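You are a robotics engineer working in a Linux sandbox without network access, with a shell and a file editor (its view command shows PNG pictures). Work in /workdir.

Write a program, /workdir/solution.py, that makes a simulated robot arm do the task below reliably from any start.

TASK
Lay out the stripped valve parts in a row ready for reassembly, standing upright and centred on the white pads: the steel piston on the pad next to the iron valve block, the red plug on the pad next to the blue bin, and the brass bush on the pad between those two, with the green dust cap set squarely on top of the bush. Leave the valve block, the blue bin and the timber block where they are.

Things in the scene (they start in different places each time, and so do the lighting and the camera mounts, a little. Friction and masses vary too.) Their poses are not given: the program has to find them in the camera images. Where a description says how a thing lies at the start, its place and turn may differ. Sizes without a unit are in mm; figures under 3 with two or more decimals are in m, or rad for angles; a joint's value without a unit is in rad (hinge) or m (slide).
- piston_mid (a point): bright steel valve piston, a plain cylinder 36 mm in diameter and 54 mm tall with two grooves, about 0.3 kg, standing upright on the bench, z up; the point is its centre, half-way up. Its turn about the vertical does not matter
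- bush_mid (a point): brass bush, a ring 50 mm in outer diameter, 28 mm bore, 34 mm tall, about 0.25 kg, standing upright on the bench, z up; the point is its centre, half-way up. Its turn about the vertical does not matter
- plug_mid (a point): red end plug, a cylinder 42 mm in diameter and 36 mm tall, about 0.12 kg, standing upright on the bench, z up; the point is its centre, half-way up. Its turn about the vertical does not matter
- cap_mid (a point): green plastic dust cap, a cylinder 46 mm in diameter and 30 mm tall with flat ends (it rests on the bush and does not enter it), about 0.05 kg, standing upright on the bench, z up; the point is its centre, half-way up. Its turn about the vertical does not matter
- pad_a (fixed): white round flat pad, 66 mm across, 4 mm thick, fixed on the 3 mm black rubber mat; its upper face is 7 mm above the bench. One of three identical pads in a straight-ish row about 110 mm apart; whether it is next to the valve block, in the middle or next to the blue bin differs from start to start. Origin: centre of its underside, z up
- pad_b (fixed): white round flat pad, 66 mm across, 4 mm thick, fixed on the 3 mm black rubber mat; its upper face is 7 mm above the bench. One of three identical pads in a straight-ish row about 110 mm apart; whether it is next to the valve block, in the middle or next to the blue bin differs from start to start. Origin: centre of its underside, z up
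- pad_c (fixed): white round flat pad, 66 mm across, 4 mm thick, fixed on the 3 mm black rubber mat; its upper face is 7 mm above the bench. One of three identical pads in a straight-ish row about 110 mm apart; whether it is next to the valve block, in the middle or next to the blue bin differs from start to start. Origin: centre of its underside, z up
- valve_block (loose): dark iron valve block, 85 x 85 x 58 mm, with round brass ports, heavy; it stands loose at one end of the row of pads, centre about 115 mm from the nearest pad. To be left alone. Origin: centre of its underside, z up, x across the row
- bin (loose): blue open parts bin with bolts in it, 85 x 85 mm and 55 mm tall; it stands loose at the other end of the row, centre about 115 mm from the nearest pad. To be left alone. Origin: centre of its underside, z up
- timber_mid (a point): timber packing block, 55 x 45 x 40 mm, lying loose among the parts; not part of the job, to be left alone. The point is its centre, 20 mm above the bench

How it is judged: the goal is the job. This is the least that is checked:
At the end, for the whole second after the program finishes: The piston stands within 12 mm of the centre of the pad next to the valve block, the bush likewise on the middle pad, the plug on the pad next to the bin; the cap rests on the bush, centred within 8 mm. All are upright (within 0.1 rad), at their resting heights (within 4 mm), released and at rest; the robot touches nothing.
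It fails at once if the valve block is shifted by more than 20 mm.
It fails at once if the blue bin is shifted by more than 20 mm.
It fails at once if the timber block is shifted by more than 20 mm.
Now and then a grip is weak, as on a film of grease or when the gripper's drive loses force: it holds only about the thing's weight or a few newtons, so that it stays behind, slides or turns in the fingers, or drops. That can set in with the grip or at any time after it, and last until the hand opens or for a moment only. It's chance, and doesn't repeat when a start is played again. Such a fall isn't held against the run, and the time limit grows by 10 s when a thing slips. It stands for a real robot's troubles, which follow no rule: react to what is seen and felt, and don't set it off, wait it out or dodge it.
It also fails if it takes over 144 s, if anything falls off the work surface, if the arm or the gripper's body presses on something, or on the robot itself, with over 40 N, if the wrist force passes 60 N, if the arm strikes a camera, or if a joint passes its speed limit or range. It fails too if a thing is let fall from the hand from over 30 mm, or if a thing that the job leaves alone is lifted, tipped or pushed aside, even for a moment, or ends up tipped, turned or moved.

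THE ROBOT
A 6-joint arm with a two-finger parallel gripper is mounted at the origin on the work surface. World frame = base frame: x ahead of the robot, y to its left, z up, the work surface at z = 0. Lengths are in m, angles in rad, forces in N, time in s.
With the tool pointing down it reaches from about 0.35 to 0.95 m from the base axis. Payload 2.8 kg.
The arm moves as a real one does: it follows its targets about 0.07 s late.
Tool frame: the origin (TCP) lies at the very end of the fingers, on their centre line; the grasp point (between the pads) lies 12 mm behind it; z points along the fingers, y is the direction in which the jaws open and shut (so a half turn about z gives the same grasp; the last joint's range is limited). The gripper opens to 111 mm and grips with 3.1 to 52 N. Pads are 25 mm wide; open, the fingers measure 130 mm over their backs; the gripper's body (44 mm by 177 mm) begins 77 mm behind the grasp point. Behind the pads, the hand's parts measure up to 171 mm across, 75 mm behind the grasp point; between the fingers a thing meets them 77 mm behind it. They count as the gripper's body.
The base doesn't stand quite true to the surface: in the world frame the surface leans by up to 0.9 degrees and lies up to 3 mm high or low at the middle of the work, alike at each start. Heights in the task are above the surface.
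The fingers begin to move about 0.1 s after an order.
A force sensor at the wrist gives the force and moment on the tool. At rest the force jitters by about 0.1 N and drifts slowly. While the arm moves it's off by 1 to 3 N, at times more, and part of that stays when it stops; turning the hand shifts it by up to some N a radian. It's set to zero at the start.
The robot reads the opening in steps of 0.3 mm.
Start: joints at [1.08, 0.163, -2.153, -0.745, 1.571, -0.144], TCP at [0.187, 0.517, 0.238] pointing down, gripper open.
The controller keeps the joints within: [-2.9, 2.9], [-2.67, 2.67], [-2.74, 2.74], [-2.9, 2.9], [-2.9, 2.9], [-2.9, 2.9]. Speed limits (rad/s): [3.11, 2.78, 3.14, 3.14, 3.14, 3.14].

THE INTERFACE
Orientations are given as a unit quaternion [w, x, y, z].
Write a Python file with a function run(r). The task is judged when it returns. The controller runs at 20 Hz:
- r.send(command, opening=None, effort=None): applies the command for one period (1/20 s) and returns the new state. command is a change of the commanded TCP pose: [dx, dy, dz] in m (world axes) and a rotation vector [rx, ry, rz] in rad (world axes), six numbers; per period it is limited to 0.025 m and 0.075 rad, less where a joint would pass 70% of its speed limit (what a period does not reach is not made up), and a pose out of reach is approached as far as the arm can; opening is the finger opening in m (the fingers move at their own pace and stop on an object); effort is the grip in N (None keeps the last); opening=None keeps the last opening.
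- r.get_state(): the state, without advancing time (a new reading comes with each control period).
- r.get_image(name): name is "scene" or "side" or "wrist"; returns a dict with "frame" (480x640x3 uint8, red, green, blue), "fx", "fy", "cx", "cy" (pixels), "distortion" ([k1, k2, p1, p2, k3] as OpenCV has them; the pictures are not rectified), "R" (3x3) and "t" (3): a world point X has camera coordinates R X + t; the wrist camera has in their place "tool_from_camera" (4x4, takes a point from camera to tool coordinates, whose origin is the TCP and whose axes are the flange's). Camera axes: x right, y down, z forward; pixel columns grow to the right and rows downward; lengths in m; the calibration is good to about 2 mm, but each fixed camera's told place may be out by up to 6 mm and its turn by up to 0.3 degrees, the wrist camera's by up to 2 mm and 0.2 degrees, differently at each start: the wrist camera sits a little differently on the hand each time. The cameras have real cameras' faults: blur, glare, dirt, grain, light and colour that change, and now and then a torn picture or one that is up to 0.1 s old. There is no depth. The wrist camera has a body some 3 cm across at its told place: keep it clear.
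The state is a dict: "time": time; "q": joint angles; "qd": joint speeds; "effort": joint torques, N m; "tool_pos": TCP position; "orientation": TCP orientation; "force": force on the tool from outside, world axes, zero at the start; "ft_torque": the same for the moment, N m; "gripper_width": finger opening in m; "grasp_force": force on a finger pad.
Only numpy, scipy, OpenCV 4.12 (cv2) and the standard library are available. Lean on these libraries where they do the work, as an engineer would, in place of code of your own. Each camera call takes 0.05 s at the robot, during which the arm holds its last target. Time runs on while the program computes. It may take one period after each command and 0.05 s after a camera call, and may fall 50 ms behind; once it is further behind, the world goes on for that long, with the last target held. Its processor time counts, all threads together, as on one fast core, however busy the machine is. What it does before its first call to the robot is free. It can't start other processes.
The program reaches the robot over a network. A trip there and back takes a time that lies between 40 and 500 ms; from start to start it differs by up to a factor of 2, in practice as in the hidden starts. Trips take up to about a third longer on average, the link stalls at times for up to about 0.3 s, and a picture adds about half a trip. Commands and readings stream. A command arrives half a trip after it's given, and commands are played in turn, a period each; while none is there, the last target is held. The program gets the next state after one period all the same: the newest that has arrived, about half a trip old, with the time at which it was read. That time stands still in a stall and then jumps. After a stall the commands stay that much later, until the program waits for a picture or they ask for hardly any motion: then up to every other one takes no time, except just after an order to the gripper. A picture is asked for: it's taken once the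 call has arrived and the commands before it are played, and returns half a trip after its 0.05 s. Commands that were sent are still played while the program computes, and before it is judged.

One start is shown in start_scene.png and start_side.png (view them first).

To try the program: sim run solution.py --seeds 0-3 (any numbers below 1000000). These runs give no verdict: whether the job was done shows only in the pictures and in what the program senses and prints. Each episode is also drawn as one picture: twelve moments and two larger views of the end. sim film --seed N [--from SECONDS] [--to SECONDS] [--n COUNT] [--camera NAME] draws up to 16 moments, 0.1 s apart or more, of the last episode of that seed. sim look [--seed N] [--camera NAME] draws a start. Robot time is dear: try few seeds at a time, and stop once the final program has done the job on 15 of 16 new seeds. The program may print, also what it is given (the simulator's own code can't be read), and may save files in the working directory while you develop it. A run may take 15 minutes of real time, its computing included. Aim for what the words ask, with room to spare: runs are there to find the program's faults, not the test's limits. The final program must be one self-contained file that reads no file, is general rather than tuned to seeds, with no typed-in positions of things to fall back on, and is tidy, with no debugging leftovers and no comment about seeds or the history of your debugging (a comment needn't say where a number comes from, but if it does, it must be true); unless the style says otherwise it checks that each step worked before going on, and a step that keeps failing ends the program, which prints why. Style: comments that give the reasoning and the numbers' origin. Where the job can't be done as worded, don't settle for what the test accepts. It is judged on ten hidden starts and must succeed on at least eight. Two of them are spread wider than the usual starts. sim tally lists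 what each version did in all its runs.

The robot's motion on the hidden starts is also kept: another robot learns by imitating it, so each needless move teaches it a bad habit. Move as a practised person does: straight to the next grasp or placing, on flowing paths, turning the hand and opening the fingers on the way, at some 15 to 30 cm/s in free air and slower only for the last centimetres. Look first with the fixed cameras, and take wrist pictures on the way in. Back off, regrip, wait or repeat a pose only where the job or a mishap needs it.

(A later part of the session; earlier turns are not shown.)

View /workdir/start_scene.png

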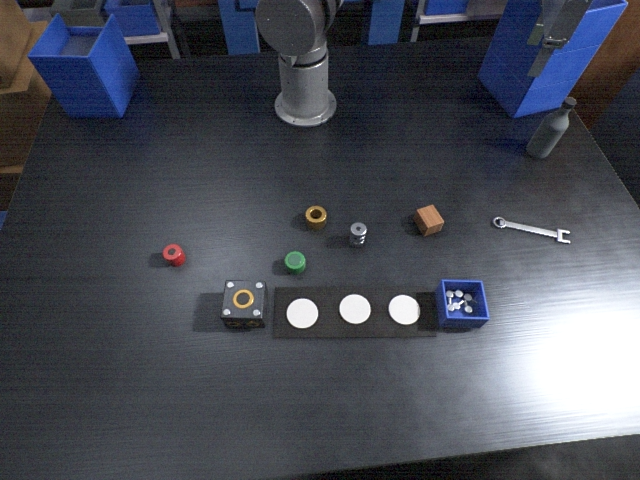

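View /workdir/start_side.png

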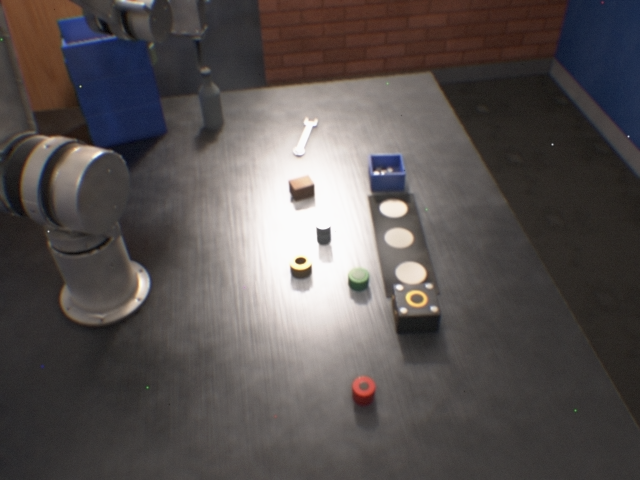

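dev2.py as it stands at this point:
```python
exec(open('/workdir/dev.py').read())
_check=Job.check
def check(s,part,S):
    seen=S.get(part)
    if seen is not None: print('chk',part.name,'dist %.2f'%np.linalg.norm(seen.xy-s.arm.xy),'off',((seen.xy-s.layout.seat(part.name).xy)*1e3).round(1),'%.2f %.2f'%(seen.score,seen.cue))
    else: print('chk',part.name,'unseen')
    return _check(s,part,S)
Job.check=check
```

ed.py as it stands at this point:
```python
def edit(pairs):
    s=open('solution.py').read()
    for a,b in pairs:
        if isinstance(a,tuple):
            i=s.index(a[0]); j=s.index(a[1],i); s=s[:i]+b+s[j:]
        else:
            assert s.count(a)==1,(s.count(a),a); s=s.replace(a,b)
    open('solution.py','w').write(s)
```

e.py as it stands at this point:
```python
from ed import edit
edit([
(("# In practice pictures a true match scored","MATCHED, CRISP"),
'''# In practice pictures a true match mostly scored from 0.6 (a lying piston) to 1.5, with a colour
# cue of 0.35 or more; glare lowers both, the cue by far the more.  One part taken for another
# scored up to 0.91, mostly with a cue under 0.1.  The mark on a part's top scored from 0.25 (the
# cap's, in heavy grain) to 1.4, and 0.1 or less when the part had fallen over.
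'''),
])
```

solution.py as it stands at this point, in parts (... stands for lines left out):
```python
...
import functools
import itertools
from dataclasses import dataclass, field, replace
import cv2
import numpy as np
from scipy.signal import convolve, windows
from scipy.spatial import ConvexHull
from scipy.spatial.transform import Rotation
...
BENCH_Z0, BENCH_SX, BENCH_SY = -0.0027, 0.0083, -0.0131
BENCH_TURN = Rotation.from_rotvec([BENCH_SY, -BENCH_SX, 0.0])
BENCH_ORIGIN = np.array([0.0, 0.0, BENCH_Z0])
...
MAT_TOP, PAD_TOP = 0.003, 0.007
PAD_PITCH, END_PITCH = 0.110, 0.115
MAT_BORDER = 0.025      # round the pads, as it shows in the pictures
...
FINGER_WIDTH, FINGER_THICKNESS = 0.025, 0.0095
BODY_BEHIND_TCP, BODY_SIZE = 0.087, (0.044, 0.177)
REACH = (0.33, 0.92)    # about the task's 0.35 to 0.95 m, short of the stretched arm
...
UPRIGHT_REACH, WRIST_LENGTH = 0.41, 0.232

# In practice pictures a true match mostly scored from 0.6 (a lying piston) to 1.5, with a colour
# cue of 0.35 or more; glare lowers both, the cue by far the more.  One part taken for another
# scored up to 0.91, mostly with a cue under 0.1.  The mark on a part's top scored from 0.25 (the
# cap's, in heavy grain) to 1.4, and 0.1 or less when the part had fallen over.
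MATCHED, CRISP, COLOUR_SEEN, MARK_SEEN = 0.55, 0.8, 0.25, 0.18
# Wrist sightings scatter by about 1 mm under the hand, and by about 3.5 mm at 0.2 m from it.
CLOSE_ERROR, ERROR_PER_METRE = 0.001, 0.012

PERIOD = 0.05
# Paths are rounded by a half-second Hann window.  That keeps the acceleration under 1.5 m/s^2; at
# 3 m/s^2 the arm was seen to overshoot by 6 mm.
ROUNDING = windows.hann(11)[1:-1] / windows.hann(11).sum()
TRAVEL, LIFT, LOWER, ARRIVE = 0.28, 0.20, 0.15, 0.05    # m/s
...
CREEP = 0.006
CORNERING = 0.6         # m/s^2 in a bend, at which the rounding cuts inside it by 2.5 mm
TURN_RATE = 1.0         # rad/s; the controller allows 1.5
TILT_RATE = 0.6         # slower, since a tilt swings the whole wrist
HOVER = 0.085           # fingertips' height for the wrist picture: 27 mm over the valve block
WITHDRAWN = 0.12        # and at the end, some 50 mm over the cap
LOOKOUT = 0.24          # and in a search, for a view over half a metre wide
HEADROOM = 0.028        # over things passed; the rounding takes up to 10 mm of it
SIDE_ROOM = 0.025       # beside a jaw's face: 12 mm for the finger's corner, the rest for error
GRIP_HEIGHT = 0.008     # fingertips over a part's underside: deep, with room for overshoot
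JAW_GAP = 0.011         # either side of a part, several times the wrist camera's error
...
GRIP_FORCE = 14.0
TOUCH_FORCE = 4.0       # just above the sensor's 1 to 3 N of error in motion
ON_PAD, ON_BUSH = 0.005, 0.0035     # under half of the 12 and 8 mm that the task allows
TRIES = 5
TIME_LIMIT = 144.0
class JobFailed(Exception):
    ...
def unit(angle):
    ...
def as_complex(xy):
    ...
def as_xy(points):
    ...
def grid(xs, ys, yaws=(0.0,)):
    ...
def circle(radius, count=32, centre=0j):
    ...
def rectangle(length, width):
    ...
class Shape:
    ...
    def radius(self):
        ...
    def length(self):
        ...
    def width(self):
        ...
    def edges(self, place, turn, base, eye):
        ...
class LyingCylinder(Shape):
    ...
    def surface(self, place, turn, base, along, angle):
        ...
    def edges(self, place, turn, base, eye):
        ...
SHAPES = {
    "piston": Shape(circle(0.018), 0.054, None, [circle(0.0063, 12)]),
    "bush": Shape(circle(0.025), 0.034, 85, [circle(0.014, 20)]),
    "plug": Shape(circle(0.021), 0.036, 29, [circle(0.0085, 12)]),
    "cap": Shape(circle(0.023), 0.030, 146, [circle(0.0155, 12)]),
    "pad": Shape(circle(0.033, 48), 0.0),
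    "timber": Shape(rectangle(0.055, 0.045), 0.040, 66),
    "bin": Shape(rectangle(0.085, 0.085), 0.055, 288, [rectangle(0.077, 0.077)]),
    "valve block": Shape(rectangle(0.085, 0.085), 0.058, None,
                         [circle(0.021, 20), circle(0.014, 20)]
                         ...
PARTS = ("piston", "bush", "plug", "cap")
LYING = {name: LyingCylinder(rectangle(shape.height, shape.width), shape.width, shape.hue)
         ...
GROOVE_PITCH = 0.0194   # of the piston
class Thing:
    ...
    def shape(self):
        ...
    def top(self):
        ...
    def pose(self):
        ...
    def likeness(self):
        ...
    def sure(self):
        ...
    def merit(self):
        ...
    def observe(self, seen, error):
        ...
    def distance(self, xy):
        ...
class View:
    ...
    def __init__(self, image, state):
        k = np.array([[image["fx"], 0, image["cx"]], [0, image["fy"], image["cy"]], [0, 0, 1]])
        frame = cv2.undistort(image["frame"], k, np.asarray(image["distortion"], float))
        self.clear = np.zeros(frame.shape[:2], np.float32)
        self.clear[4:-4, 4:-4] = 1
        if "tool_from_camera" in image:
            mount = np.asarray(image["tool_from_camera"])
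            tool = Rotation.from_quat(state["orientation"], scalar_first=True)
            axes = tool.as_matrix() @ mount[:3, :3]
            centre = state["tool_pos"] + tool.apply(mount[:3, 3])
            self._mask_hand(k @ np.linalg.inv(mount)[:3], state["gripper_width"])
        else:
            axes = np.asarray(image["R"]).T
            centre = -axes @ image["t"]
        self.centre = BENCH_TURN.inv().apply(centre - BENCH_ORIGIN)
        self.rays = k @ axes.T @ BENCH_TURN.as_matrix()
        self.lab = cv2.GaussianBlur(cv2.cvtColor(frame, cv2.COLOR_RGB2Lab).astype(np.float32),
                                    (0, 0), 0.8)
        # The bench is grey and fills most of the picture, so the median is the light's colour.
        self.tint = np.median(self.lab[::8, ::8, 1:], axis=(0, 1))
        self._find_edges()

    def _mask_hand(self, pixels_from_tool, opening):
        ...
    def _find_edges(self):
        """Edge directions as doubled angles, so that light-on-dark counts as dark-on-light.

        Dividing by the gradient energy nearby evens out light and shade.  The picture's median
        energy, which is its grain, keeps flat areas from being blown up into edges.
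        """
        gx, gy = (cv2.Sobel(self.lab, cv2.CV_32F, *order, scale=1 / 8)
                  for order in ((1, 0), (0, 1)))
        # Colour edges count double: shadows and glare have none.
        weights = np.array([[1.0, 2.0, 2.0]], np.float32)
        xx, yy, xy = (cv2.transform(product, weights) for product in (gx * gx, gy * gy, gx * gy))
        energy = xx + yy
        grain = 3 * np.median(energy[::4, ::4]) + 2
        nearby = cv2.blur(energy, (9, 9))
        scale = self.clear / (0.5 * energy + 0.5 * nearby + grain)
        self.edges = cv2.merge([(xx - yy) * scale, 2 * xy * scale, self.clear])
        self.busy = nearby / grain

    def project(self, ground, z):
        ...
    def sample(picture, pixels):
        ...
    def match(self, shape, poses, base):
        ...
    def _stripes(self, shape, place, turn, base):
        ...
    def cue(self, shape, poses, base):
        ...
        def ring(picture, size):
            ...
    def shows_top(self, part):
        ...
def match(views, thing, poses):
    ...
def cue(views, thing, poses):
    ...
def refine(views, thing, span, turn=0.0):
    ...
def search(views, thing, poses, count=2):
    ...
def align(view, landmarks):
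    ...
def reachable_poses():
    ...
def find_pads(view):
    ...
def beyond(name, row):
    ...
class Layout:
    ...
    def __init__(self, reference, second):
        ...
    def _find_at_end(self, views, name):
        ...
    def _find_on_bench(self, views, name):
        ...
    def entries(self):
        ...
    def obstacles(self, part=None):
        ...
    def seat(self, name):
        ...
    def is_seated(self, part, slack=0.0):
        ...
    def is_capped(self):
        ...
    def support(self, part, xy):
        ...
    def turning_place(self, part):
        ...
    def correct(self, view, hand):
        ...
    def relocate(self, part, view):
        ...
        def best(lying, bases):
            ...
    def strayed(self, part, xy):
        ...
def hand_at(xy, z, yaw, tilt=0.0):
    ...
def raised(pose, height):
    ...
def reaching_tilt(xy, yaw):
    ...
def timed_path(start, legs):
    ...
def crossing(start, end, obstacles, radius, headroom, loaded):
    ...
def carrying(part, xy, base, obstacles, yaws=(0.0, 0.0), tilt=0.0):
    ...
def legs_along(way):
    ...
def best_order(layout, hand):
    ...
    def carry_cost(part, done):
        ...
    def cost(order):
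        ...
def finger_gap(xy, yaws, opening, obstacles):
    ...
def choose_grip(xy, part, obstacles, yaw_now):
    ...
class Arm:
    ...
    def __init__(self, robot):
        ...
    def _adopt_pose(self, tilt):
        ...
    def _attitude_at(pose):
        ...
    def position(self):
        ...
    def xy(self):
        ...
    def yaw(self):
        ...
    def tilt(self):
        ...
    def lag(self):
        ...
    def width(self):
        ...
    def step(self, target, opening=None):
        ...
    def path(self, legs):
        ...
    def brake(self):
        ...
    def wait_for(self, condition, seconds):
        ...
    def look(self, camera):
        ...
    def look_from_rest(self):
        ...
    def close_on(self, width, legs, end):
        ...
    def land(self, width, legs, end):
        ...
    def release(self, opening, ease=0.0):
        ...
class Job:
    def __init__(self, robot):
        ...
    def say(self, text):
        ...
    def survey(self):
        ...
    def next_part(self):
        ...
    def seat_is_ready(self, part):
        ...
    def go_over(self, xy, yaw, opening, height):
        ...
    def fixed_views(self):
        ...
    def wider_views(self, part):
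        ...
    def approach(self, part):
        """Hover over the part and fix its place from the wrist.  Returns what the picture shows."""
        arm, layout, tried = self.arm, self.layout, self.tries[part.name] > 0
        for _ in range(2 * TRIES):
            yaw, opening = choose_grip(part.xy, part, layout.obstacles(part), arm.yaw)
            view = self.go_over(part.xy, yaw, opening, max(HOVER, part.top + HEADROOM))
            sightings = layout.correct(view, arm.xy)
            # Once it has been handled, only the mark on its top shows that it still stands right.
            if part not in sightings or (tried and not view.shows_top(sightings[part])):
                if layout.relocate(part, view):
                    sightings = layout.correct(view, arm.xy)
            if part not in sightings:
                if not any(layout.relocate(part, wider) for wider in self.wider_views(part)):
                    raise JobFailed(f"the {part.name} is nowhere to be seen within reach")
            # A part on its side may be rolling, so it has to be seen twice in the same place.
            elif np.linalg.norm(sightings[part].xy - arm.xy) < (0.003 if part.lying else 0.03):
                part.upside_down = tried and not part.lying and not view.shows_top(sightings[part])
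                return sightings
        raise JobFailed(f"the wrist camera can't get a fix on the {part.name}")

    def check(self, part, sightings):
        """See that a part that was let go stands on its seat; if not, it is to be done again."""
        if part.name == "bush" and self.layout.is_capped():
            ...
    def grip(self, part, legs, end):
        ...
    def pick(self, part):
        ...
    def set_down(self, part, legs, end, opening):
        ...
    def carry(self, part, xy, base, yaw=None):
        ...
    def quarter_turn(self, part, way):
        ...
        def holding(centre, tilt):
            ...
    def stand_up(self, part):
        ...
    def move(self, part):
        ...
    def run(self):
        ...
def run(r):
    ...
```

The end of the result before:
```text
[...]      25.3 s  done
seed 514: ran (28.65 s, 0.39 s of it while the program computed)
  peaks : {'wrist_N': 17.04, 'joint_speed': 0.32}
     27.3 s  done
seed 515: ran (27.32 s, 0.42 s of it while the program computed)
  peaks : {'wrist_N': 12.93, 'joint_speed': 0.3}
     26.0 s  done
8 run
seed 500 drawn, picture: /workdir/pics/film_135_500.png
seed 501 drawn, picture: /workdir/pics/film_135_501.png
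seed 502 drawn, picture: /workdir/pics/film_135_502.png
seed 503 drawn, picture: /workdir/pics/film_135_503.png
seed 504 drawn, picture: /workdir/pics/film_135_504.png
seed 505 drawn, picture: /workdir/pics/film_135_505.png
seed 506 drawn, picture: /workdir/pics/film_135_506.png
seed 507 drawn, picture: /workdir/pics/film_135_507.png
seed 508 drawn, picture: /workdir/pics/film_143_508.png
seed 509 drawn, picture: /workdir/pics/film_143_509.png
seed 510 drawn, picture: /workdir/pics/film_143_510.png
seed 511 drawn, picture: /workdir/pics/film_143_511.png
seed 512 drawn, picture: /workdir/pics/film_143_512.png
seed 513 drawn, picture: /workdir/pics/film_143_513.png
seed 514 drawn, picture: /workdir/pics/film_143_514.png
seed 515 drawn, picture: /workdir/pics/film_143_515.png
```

```bash
cd /workdir && cp solution.py v16.py; sim run dev2.py --seeds 506,512 2>&1 | cut -c1-140; f=$(ls -tr data/r_* | tail -2); echo $f
```

View /workdir/pics/film_135_506.png

View /workdir/pics/film_143_512.png

```text
seed 506: ran (26.17 s, 5.92 s of it while the program computed)
  peaks (forces smoothed over 0.04 s; joint_speed as a share of its limit): {'wrist_N': 13.94, 'joint_speed': 0.24}
  printed:
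    data/r_95972615.pkl
      6.8 s  bush set down, felt, -0.0 mm from the expected height
    Stopped: the wrist camera can't get a fix on the piston.
seed 512: ran (30.42 s, 0.57 s of it while the program computed)
  peaks (forces smoothed over 0.04 s; joint_speed as a share of its limit): {'wrist_N': 13.32, 'joint_speed': 0.27}
  printed:
    data/r_85425631.pkl
      6.5 s  bush set down, felt, -0.0 mm from the expected height
    chk bush unseen
      8.7 s  bush seen in place, 0.7 mm off centre
     12.1 s  cap set down, felt, +0.0 mm from the expected height
    chk cap unseen
     14.3 s  cap seen in place, 4.6 mm off centre
     18.1 s  piston set down, felt, -0.0 mm from the expected height
    chk piston unseen
     20.3 s  piston is not seen in place
    chk bush unseen
    chk cap dist 0.10 off [ 2.1 -0.1] 0.99 0.75
     21.7 s  cap seen in place, 2.1 mm off centre
     21.7 s  piston is found to be in place
     27.2 s  plug set down, felt, -0.0 mm from the expected height
    chk plug dist 0.00 off [3.  0.7] 1.09 0.97
     29.0 s  plug seen in place, 3.1 mm off centre
     29.0 s  done
seed 506 drawn, picture: /workdir/pics/film_145_506.png
seed 512 drawn, picture: /workdir/pics/film_145_512.png
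2 run
data/r_85425631.pkl data/r_95972615.pkl
```

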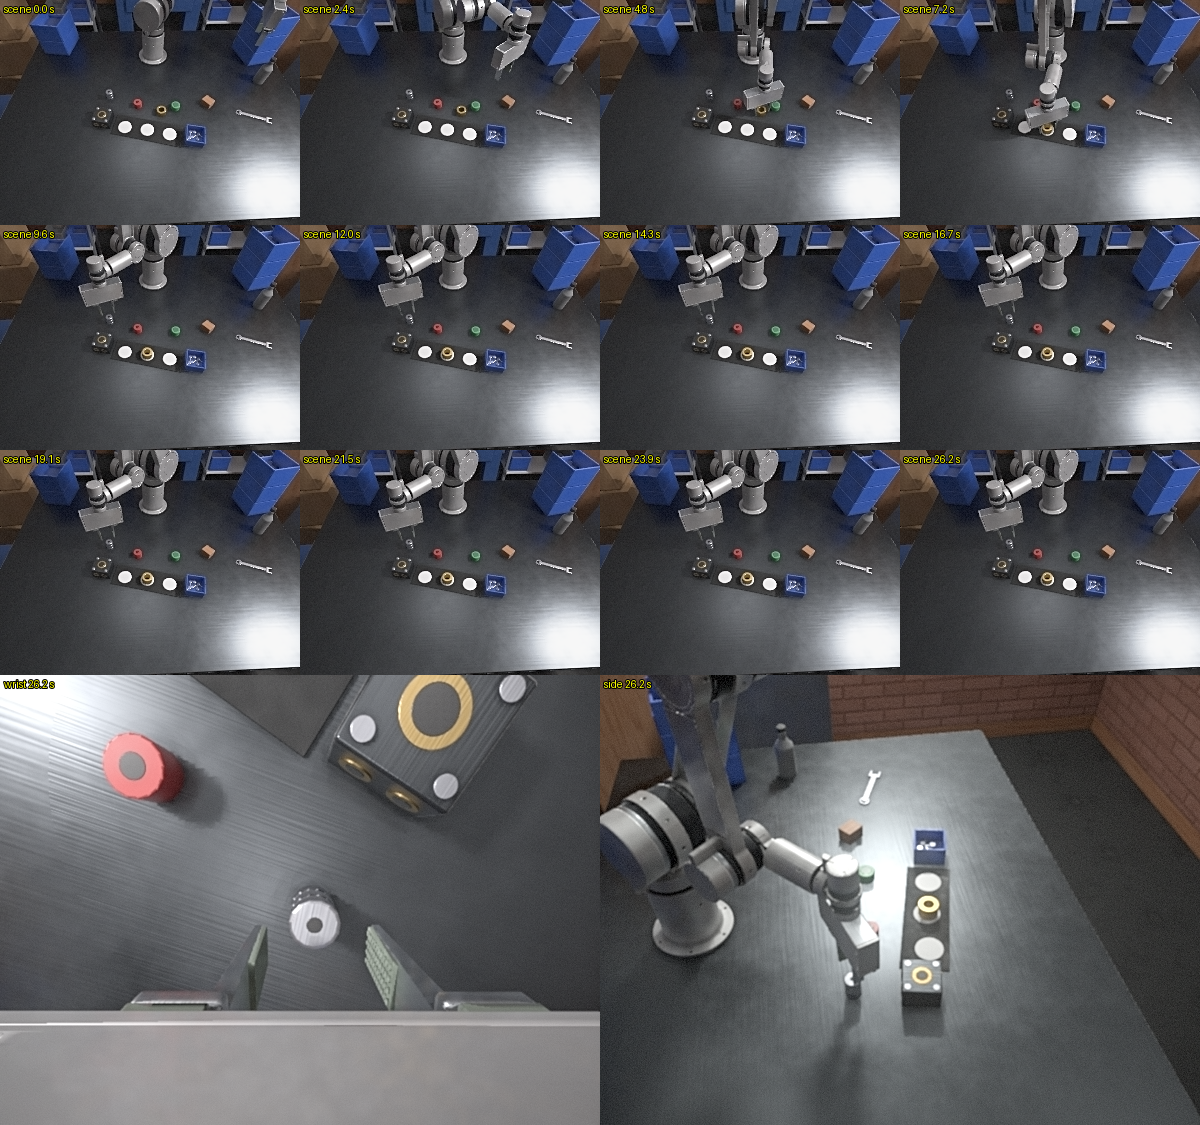

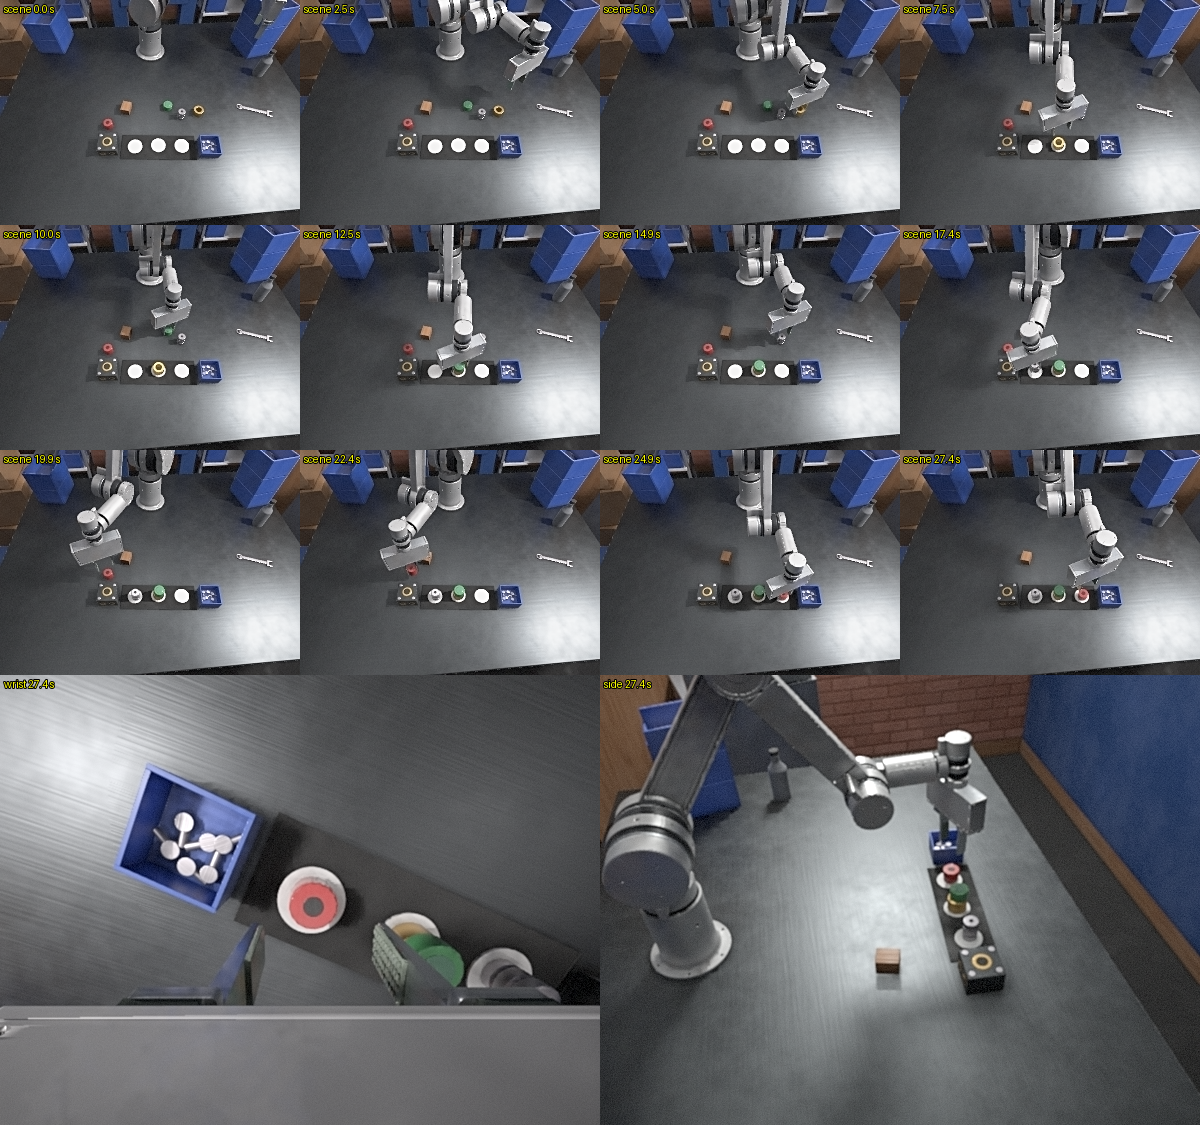

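```bash
cd /workdir && cat > an13.py <<'E'
import pickle
from solution import *
np.set_printoptions(precision=1,suppress=True)
ims,tr=pickle.load(open('data/r_95972615.pkl','rb'))
L=Layout(View(*ims[0][1:3]),View(*ims[1][1:3]))
p=L.things['piston']
for n,im,s,_ in ims[3:9]:
    v=View(im,s); r=refine([v],p,0.022)
    print(n,'%.1f'%s['time'],r.xy*1e3,'%.2f %.2f'%(r.score,r.cue),v.match(p.shape,r.pose,0)[1],'mark',v.match(Shape(p.shape.marks[0],0.),r.pose,r.top)[0],'rim',v.match(Shape(p.shape.outline,0.),r.pose,r.top)[0], 'hand',BENCH_TURN.inv().apply(s['tool_pos']-BENCH_ORIGIN)*1e3)
n,im,s,_=ims[3]; v=View(im,s); r=refine([v],p,0.022)
pic=cv2.undistort(im['frame'],np.array([[im["fx"],0,im["cx"]],[0,im["fy"],im["cy"]],[0,0,1]]),np.asarray(im['distortion'],float))
pic=cv2.resize(pic,None,fx=4,fy=4)
for a,az,b,bz,f in r.shape.edges(as_complex(r.pose)[:,None],np.ones((1,1)),0,as_complex(v.centre)):
    q=v.project(a,az)[np.broadcast_to(f,a.shape)]
    for z in q: cv2.circle(pic,(int(z.real*4+1.5),int(z.imag*4+1.5)),2,(255,0,255),-1)
c=v.project(as_complex(r.xy),0.03)*4
cv2.imwrite('m.png',pic[int(c.imag)-300:int(c.imag)+300,int(c.real)-300:int(c.real)+300,::-1])
print('512')
ims,tr=pickle.load(open('data/r_85425631.pkl','rb'))
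L=Layout(View(*ims[0][1:3]),View(*ims[1][1:3]))
for n,im,s,_ in ims[2:]:
    v=View(im,s); h=BENCH_TURN.inv().apply(s['tool_pos']-BENCH_ORIGIN)[:2]
    if n=='wrist':
        old=[p.xy for p in L.pads]
        S=L.correct(v,h); print(n,'%.1f'%s['time'],h*1e3,[t.name for t in S],[p.xy*1e3 for p in L.pads])
    else:
        print(n,'%.1f'%s['time'],[(refine([v],p,.028).xy-p.xy)*1e3 for p in L.pads]); align(v,L.pads)
        for nm,pad,b in (('piston',0,.007),('cap',1,.041)):
            r=refine([v],Thing(nm,L.pads[pad].xy,base=b),0.014); print('    ',nm,(r.xy-L.pads[pad].xy)*1e3,'%.2f %.2f'%(r.score,r.cue))
E
python an13.py
```

View /workdir/m.png

```text
wrist 9.3 [ 353.1 -251.4] 0.35 0.06 [1.] mark [0.1] rim [0.5] hand [ 352.8 -250.4   83.6]
wrist 9.8 [ 352.8 -251.6] 0.35 0.08 [1.] mark [0.1] rim [0.5] hand [ 353.2 -250.8   85.3]
scene 10.2 [ 348.8 -245.9] 0.91 0.87 [1.] mark [1.] rim [1.3] hand [ 353.2 -250.9   85.5]
wrist 10.9 [ 353.1 -250.7] 0.32 0.06 [1.] mark [0.2] rim [0.5] hand [ 352.2 -251.6   85.6]
wrist 11.3 [ 353.1 -250.7] 0.30 0.08 [1.] mark [0.2] rim [0.5] hand [ 352.2 -251.6   85.6]
scene 11.8 [ 348.8 -245.9] 0.90 0.87 [1.] mark [1.] rim [1.3] hand [ 352.2 -251.6   85.6]
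512
wrist 3.3 [496.2 205.2] ['pad', 'bush'] [array([ 653.6, -117.8]), array([655.6, -12.3]), array([667.4,  94. ])]
wrist 8.5 [451.4  56.3] ['piston', 'cap'] [array([ 650.6, -118.3]), array([652.6, -12.8]), array([667.4,  94. ])]
scene 8.7 [array([2.5, 0.3]), array([3.2, 0.2]), array([-0.9, -0.3])]
     piston [10.9 14. ] 0.45 0.43
     cap [12.3 -2. ] 0.98 0.08
wrist 14.1 [510.6 113.9] ['pad', 'pad', 'piston'] [array([ 653.1, -115.8]), array([655.1, -10.3]), array([666.4,  94.5])]
scene 14.3 [array([ 0. , -2.3]), array([ 0.8, -2. ]), array([ 0. , -0.8])]
     piston [10.9 13.5] 0.46 0.43
     cap [3.2 1.5] 0.84 0.97
wrist 20.1 [ 536.  -239.3] ['plug'] [array([ 652.3, -121. ]), array([655.1, -10.3]), array([666.4,  94.5])]
scene 20.3 [array([0.5, 2.9]), array([ 0.8, -2.3]), array([ 0. , -0.8])]
     piston [3.5 7.7] 0.90 0.89
     cap [2.8 0.3] 0.84 0.96
wrist 21.7 [ 654.4 -111.8] ['pad', 'pad', 'pad'] [array([ 654. , -120.2]), array([655.1, -12.5]), array([666. ,  94.2])]
wrist 23.1 [ 535.6 -243.8] ['plug'] [array([ 654. , -120.2]), array([655.1, -12.5]), array([666. ,  94.2])]
wrist 29.0 [665.4  94.5] ['pad'] [array([ 654. , -120.2]), array([655.1, -12.5]), array([665.8,  93.1])]
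```

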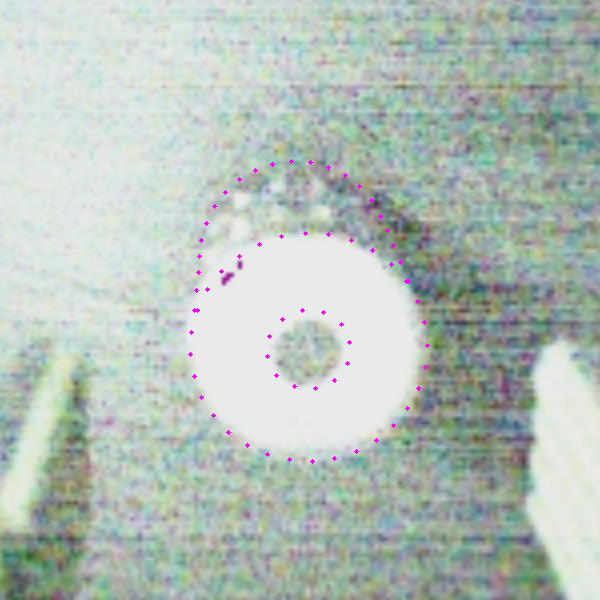

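```bash
cd /workdir && cat > an14.py <<'E'
import pickle,glob
from solution import *
from multiprocessing import Pool
def one(f):
    cv2.setNumThreads(1)
    ims,tr=pickle.load(open(f,'rb'))
    L=Layout(View(*ims[0][1:3]),View(*ims[1][1:3]))
    w=[i for i in ims if i[0]=='wrist']
    if not w: return []
    out=[]
    for i in w[:1]+(w[1:2] if '95972615' in f else []):
        v=View(*i[1:3]); lab=v.lab
        gx,gy=(cv2.Sobel(lab,cv2.CV_32F,*o,scale=1/8) for o in((1,0),(0,1)))
        g=3*np.median(((gx*gx+gy*gy)@np.array([1,2,2.]))[::4,::4])+2
        h=BENCH_TURN.inv().apply(i[2]['tool_pos']-BENCH_ORIGIN)[:2]
        p=min((L.things[n] for n in PARTS),key=lambda t:np.linalg.norm(t.xy-h))
        s='%5.1f %-6s'%(g,p.name); r0=None
        for sg in 0,0.8,1.4,2.0:
            v.lab=cv2.GaussianBlur(lab,(0,0),sg) if sg else lab; v._find_edges()
            r=refine([v],p,0.022); r0=r0 or r
            s+=' | %.2f %.2f m%.2f d%.1f'%(r.score,r.cue,v.match(Shape(p.shape.marks[0],0.),r.pose,r.top)[0][0],np.linalg.norm(r.xy-r0.xy)*1e3)
        out.append(s)
    return out
if __name__=='__main__': print('\n'.join(sorted(sum(Pool(8).map(one,sorted(glob.glob('data/r_*'))),[]))))
E
python an14.py
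```

```text
  2.8 plug   | 1.23 0.98 m1.35 d0.0 | 1.20 0.98 m1.33 d0.0 | 1.16 0.97 m1.28 d0.2 | 1.10 0.97 m1.22 d0.2
  2.9 bush   | 1.19 0.95 m1.27 d0.0 | 1.19 0.95 m1.26 d0.0 | 1.16 0.95 m1.24 d0.0 | 1.12 0.95 m1.20 d0.0
  2.9 piston | 1.04 0.37 m0.71 d0.0 | 1.04 0.38 m0.78 d0.0 | 1.02 0.36 m0.86 d0.2 | 0.98 0.39 m0.92 d0.2
  3.0 piston | 1.11 0.90 m0.96 d0.0 | 1.13 0.90 m1.04 d0.2 | 1.14 0.89 m1.14 d0.3 | 1.13 0.87 m1.15 d0.5
  3.3 bush   | 1.07 0.91 m1.28 d0.0 | 1.07 0.91 m1.28 d0.0 | 1.07 0.91 m1.26 d0.0 | 1.05 0.92 m1.21 d0.3
  3.3 plug   | 1.23 0.98 m1.36 d0.0 | 1.21 0.98 m1.34 d0.0 | 1.17 0.98 m1.29 d0.0 | 1.12 0.98 m1.23 d0.0
  3.4 bush   | 1.21 0.95 m1.32 d0.0 | 1.20 0.95 m1.30 d0.0 | 1.17 0.95 m1.27 d0.3 | 1.13 0.95 m1.22 d0.3
  3.4 piston | 0.74 0.77 m1.16 d0.0 | 0.78 0.79 m1.21 d0.4 | 0.85 0.79 m1.21 d0.4 | 0.89 0.78 m1.19 d0.4
  3.4 plug   | 1.29 0.99 m1.36 d0.0 | 1.27 0.99 m1.34 d0.0 | 1.22 0.99 m1.30 d0.0 | 1.15 0.99 m1.23 d0.0
  3.5 piston | 0.73 0.84 m1.18 d0.0 | 0.76 0.85 m1.20 d0.0 | 0.79 0.85 m1.20 d0.0 | 0.81 0.83 m1.20 d0.5
  3.5 plug   | 1.27 0.98 m1.39 d0.0 | 1.24 0.98 m1.37 d0.0 | 1.19 0.98 m1.31 d0.0 | 1.13 0.98 m1.25 d0.0
  3.6 piston | 0.96 0.70 m1.04 d0.0 | 0.99 0.69 m1.13 d0.2 | 1.02 0.72 m1.16 d0.2 | 1.03 0.70 m1.16 d0.5
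  3.6 plug   | 1.27 0.93 m1.39 d0.0 | 1.25 0.93 m1.36 d0.0 | 1.19 0.93 m1.29 d0.0 | 1.12 0.93 m1.22 d0.0
  3.7 bush   | 1.15 0.84 m1.30 d0.0 | 1.15 0.84 m1.29 d0.0 | 1.13 0.85 m1.25 d0.0 | 1.09 0.85 m1.21 d0.2
  3.7 piston | 0.93 0.55 m0.81 d0.0 | 0.95 0.58 m0.87 d0.0 | 0.96 0.60 m0.94 d0.0 | 0.96 0.55 m1.05 d0.4
  3.7 plug   | 1.26 0.98 m1.39 d0.0 | 1.24 0.98 m1.36 d0.0 | 1.19 0.98 m1.31 d0.0 | 1.13 0.98 m1.25 d0.0
  3.8 bush   | 1.11 0.90 m1.23 d0.0 | 1.11 0.90 m1.26 d0.3 | 1.10 0.90 m1.25 d0.3 | 1.07 0.90 m1.21 d0.3
  3.8 piston | 0.93 0.68 m1.15 d0.0 | 0.91 0.69 m1.15 d0.0 | 0.88 0.67 m1.10 d0.3 | 0.82 0.68 m1.05 d0.3
  3.9 bush   | 1.15 0.76 m1.37 d0.0 | 1.15 0.76 m1.35 d0.0 | 1.13 0.77 m1.30 d0.0 | 1.09 0.77 m1.24 d0.0
  4.0 bush   | 1.18 0.93 m1.30 d0.0 | 1.18 0.93 m1.29 d0.0 | 1.15 0.94 m1.26 d0.0 | 1.11 0.95 m1.21 d0.0
  4.1 piston | 0.83 0.87 m1.17 d0.0 | 0.85 0.88 m1.18 d0.0 | 0.88 0.87 m1.25 d0.4 | 0.91 0.86 m1.20 d0.7
  4.4 bush   | 1.14 0.95 m1.32 d0.0 | 1.14 0.95 m1.31 d0.0 | 1.13 0.95 m1.27 d0.0 | 1.09 0.95 m1.21 d0.0
  4.4 piston | 1.08 0.69 m1.16 d0.0 | 1.09 0.73 m1.18 d0.0 | 1.08 0.78 m1.19 d0.0 | 1.05 0.80 m1.18 d0.3
  8.5 piston | 1.02 0.66 m1.17 d0.0 | 1.06 0.76 m1.20 d0.0 | 1.08 0.85 m1.20 d0.0 | 1.08 0.89 m1.18 d0.0
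 18.2 bush   | 1.03 0.85 m1.29 d0.0 | 1.05 0.85 m1.30 d0.0 | 1.06 0.85 m1.27 d0.0 | 1.04 0.85 m1.23 d0.0
 85.3 bush   | 0.90 0.65 m1.16 d0.0 | 0.96 0.66 m1.21 d0.3 | 1.01 0.68 m1.22 d0.3 | 1.02 0.70 m1.19 d0.3
120.7 piston | 0.35 0.06 m0.13 d0.0 | 0.42 0.07 m0.21 d0.3 | 0.51 0.09 m0.36 d0.3 | 0.57 0.12 m0.51 d0.3
```

```bash
cd /workdir && cat > e.py <<'E'
from ed import edit
edit([
('''        self._find_edges()

    def _mask_hand''','''        # Things are large in a wrist picture, so there heavy grain can be smoothed away.
        if self._find_edges() > HEAVY_GRAIN and "tool_from_camera" in image:
            self.lab = cv2.GaussianBlur(self.lab, (0, 0), 2.0)
            self._find_edges()

    def _mask_hand'''),
('''        energy, which is its grain, keeps flat areas from being blown up into edges.
''','''        energy, which is its grain, keeps flat areas from being blown up into edges.  Returns
        that grain.
'''),
('''        self.busy = nearby / grain
''','''        self.busy = nearby / grain
        return grain
'''),
("# Wrist sightings scatter","HEAVY_GRAIN = 30        # most wrist pictures measured 3 to 5, the worst 120\n# Wrist sightings scatter"),
("        for _ in range(2 * TRIES):\n            yaw, opening = choose_grip(part.xy, part, layout","        for again in range(2 * TRIES):\n            yaw, opening = choose_grip(part.xy, part, layout"),
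('''is nowhere to be seen within reach")
''','''is nowhere to be seen within reach")
                if again and not part.lying and np.linalg.norm(part.xy - arm.xy) < 0.01:
                    # It stands under the hand after all, so the wrist camera is dazzled.  Even a
                    # faint outline there is a better fix than that of a camera a metre away.
                    faint = refine([view], part, 0.008)
                    if faint.score > MATCHED / 2:
                        part.observe(faint, CLOSE_ERROR)
                    part.upside_down = False
                    return sightings
'''),
])
E
python e.py; awk 'length>100' solution.py; python -m pyflakes solution.py; sim run solution.py --seeds 506 | cut -c1-130
```

```text
seed 506: ran (29.41 s, 1.56 s of it while the program computed)
  peaks (forces smoothed over 0.04 s; joint_speed as a share of its limit): {'wrist_N': 18.76, 'joint_speed': 0.34}
  printed:
      6.7 s  bush set down, felt, -0.0 mm from the expected height
     11.8 s  bush seen in place, 0.8 mm off centre
     15.7 s  piston set down, felt, -0.0 mm from the expected height
     17.9 s  piston seen in place, 4.1 mm off centre
     21.4 s  plug set down, felt, +0.0 mm from the expected height
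     23.7 s  plug seen in place, 1.4 mm off centre
     26.6 s  cap set down, felt, -0.1 mm from the expected height
     28.1 s  cap seen in place, 1.8 mm off centre
     28.1 s  done
seed 506 drawn, picture: /workdir/pics/film_146_506.png
1 run
```

```bash
cd /workdir && (sim run solution.py --seeds 600-607; sim run solution.py --seeds 608-615) > d.log 2>&1; grep -vE "printed:|drawn|felt, [-+]0\.[0-9] mm|place, [0-3]\.[0-9] mm" d.log | sed 's/(forces smoothed.*limit)//' | cut -c1-150
python - <<'E'
import re,cv2,numpy as np
fs=re.findall(r'seed (\d+) drawn, picture: (\S+)',open('/workdir/d.log').read())
T=[]
for s,f in fs:
    p=cv2.imread(f); a=cv2.resize(np.hstack([p[675:1010,:600],p[760:1095,820:1080]]),None,fx=.58,fy=.58,interpolation=cv2.INTER_AREA)
    b=cv2.resize(p[530:650,970:1140],(a.shape[0]*170//120,a.shape[0]))
    a=np.hstack([a,b]); cv2.putText(a,s,(5,185),0,.7,(0,255,255),2); T.append(a)
cv2.imwrite('/workdir/m.png',np.vstack([np.hstack(T[i:i+2]) for i in range(0,16,2)]))
E
sim tally | tail -25
```

View /workdir/m.png

```text
seed 600: ran (27.9 s, 0.44 s of it while the program computed)
  peaks : {'wrist_N': 13.51, 'joint_speed': 0.3}
     14.4 s  piston seen in place, 4.5 mm off centre
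     26.6 s  done
seed 601: ran (24.67 s, 0.46 s of it while the program computed)
  peaks : {'wrist_N': 12.35, 'joint_speed': 0.28}
      8.3 s  bush seen in place, 4.0 mm off centre
     23.3 s  done
seed 602: ran (27.68 s, 0.47 s of it while the program computed)
  peaks : {'wrist_N': 13.34, 'joint_speed': 0.27}
     24.7 s  plug set down, unfelt, -3.2 mm from the expected height
     26.3 s  done
seed 603: ran (30.11 s, 0.45 s of it while the program computed)
  peaks : {'wrist_N': 12.01, 'joint_speed': 0.25}
      5.0 s  plug slipped out of the fingers
      9.7 s  plug set down, unfelt, -2.5 mm from the expected height
     28.8 s  done
seed 604: ran (30.26 s, 0.45 s of it while the program computed)
  peaks : {'wrist_N': 13.55, 'joint_speed': 0.25}
     28.9 s  done
seed 605: ran (28.04 s, 0.45 s of it while the program computed)
  peaks : {'wrist_N': 12.7, 'joint_speed': 0.27}
     26.7 s  done
seed 606: ran (28.27 s, 0.47 s of it while the program computed)
  peaks : {'wrist_N': 12.8, 'joint_speed': 0.27}
     26.9 s  done
seed 607: ran (28.75 s, 0.4 s of it while the program computed)
  peaks : {'wrist_N': 10.97, 'joint_speed': 0.27}
     25.9 s  cap set down, unfelt, -2.4 mm from the expected height
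     27.4 s  done
8 run
seed 608: ran (30.1 s, 0.49 s of it while the program computed)
  peaks : {'wrist_N': 14.8, 'joint_speed': 0.29}
      7.4 s  plug set down, unfelt, -3.3 mm from the expected height
     28.8 s  done
seed 609: ran (27.31 s, 0.47 s of it while the program computed)
  peaks : {'wrist_N': 27.42, 'joint_speed': 0.26}
     13.1 s  plug set down, felt, +4.0 mm from the expected height
     25.9 s  done
seed 610: ran (28.44 s, 0.47 s of it while the program computed)
  peaks : {'wrist_N': 18.96, 'joint_speed': 0.3}
     27.1 s  plug seen in place, 4.6 mm off centre
     27.1 s  done
seed 611: ran (26.01 s, 0.47 s of it while the program computed)
  peaks : {'wrist_N': 13.41, 'joint_speed': 0.38}
      6.5 s  piston set down, felt, +2.7 mm from the expected height
     14.3 s  bush seen in place, 4.7 mm off centre
     24.7 s  done
seed 612: ran (28.0 s, 0.5 s of it while the program computed)
  peaks : {'wrist_N': 12.08, 'joint_speed': 0.27}
     26.7 s  done
seed 613: ran (27.77 s, 0.49 s of it while the program computed)
  peaks : {'wrist_N': 13.32, 'joint_speed': 0.26}
     26.4 s  done
seed 614: ran (29.31 s, 0.43 s of it while the program computed)
  peaks : {'wrist_N': 11.19, 'joint_speed': 0.35}
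      5.4 s  piston slipped out of the fingers
     12.2 s  piston seen in place, 5.4 mm off centre
     28.0 s  done
seed 615: ran (27.68 s, 0.42 s of it while the program computed)
  peaks : {'wrist_N': 13.5, 'joint_speed': 0.26}
     15.7 s  piston seen in place, 4.3 mm off centre
     26.3 s  done
8 run
versions 1-8: 46 runs
version 9, inj3.py: 1 runs, on seeds 11; peak wrist force 20 N, highest fall 0 mm, largest shift of a thing to be left alone 0 mm
version 10, inj2.py: 1 runs, on seeds 21; peak wrist force 18 N, highest fall 33 mm, largest shift of a thing to be left alone 0 mm
version 11, inj3.py: 1 runs, on seeds 11; peak wrist force 19 N, highest fall 34 mm, largest shift of a thing to be left alone 0 mm
version 12, near.py: 1 runs, on seeds 12; peak wrist force 29 N, highest fall 0 mm, largest shift of a thing to be left alone 0 mm
version 13, solution.py: 16 runs, on seeds 100-115; peak wrist force 28 N, highest fall 0 mm, largest shift of a thing to be left alone 0 mm
version 14, solution.py: 17 runs, on seeds 115,200-215; peak wrist force 35 N, highest fall 0 mm, largest shift of a thing to be left alone 0 mm
version 15, short.py: 1 runs, on seeds 214; peak wrist force 13 N, highest fall 0 mm, largest shift of a thing to be left alone 0 mm
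version 16, solution.py: 17 runs, on seeds 214,300-315; peak wrist force 29 N, highest fall 0 mm, largest shift of a thing to be left alone 0 mm
version 17, dev2.py: 4 runs, on seeds 303,314,506,512; peak wrist force 19 N, highest fall 0 mm, largest shift of a thing to be left alone 0 mm
version 18, surv.py: 24 runs, on seeds 400-423; peak wrist force 0 N, highest fall 0 mm, largest shift of a thing to be left alone 0 mm
version 19, solution.py: 16 runs, on seeds 500-515; peak wrist force 28 N, highest fall 0 mm, largest shift of a thing to be left alone 0 mm
version 20, solution.py as it stands: 17 runs, on seeds 506,600-615; peak wrist force 27 N, highest fall 0 mm, largest shift of a thing to be left alone 0 mm
```

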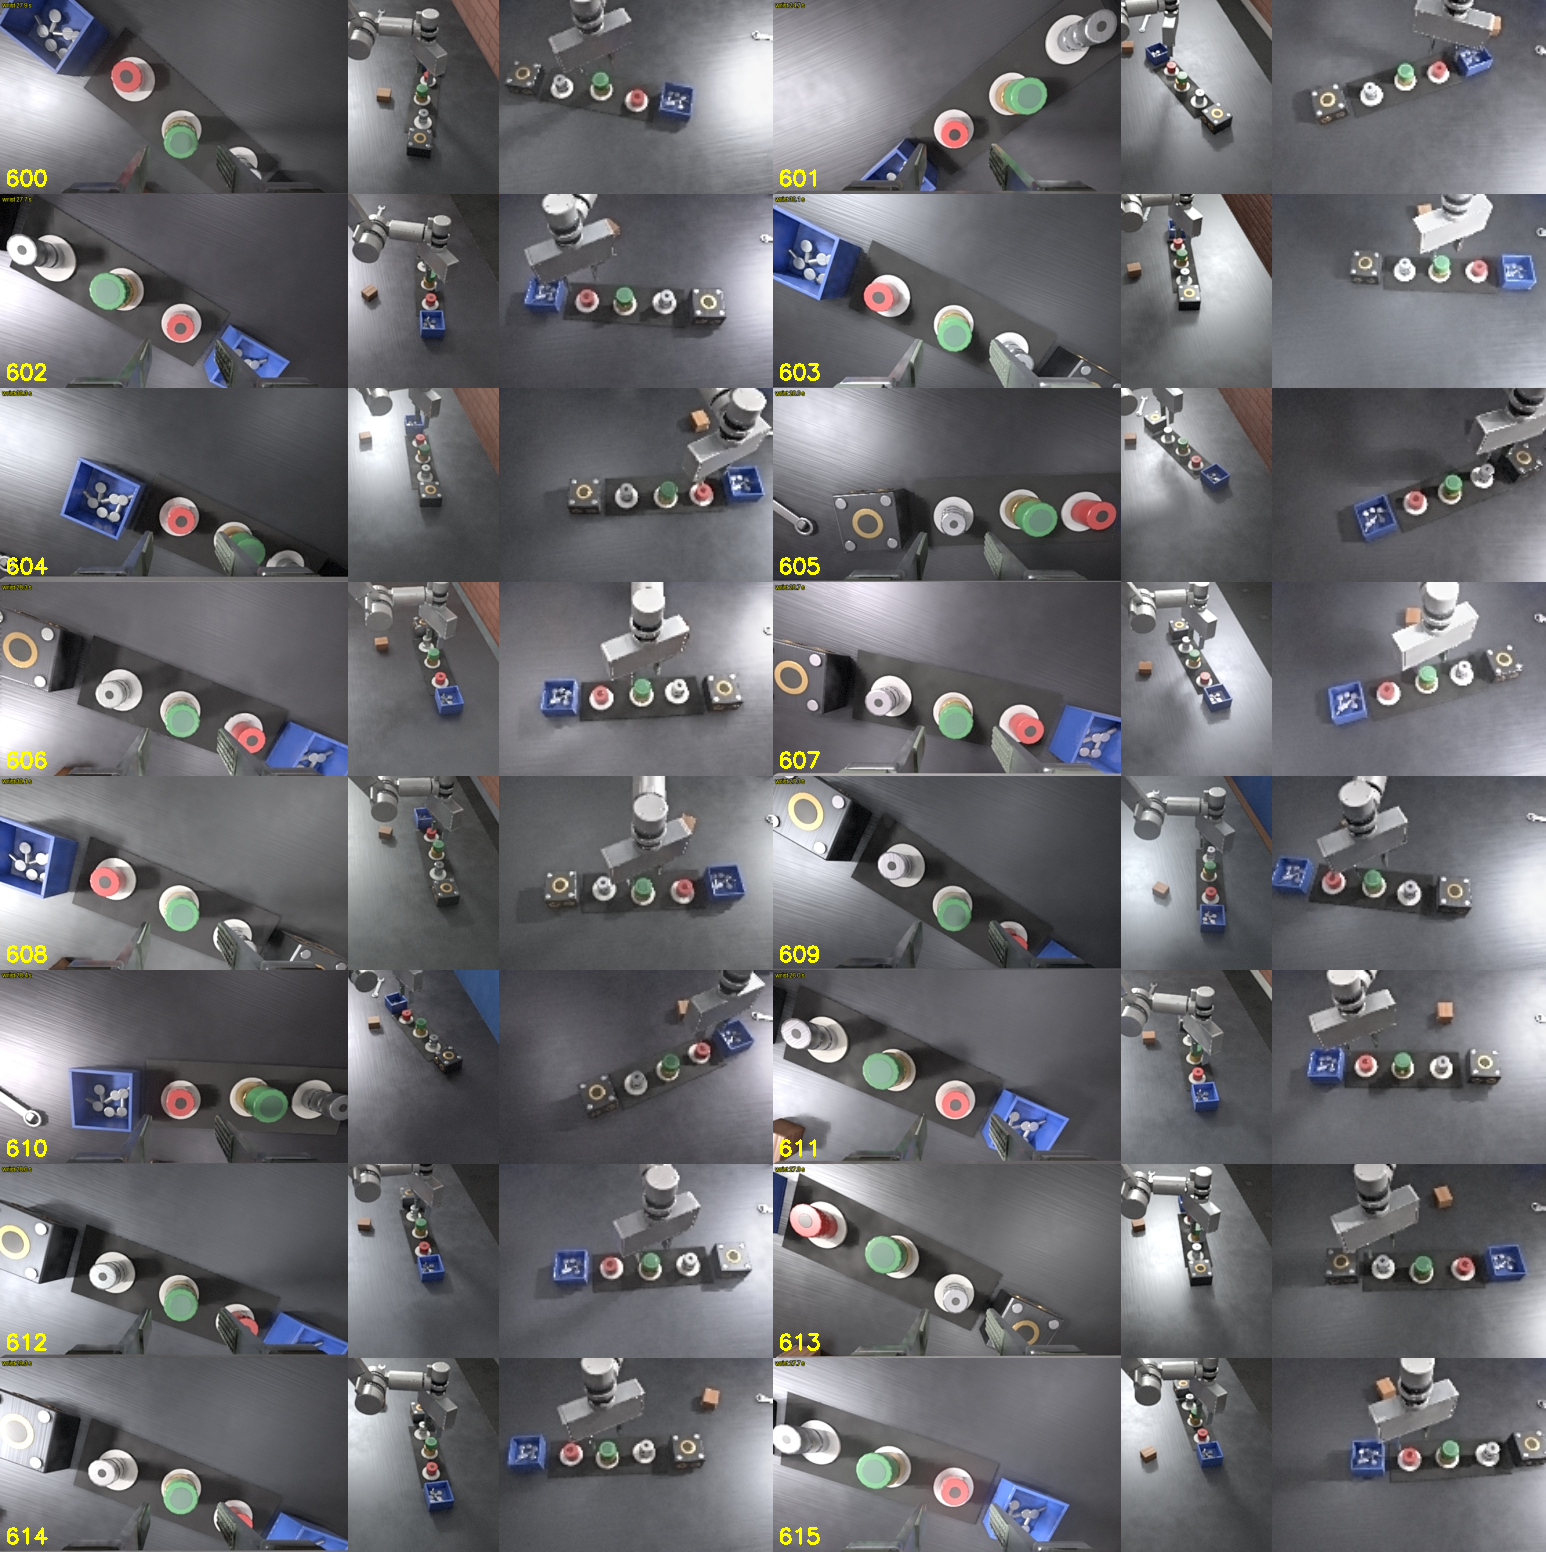

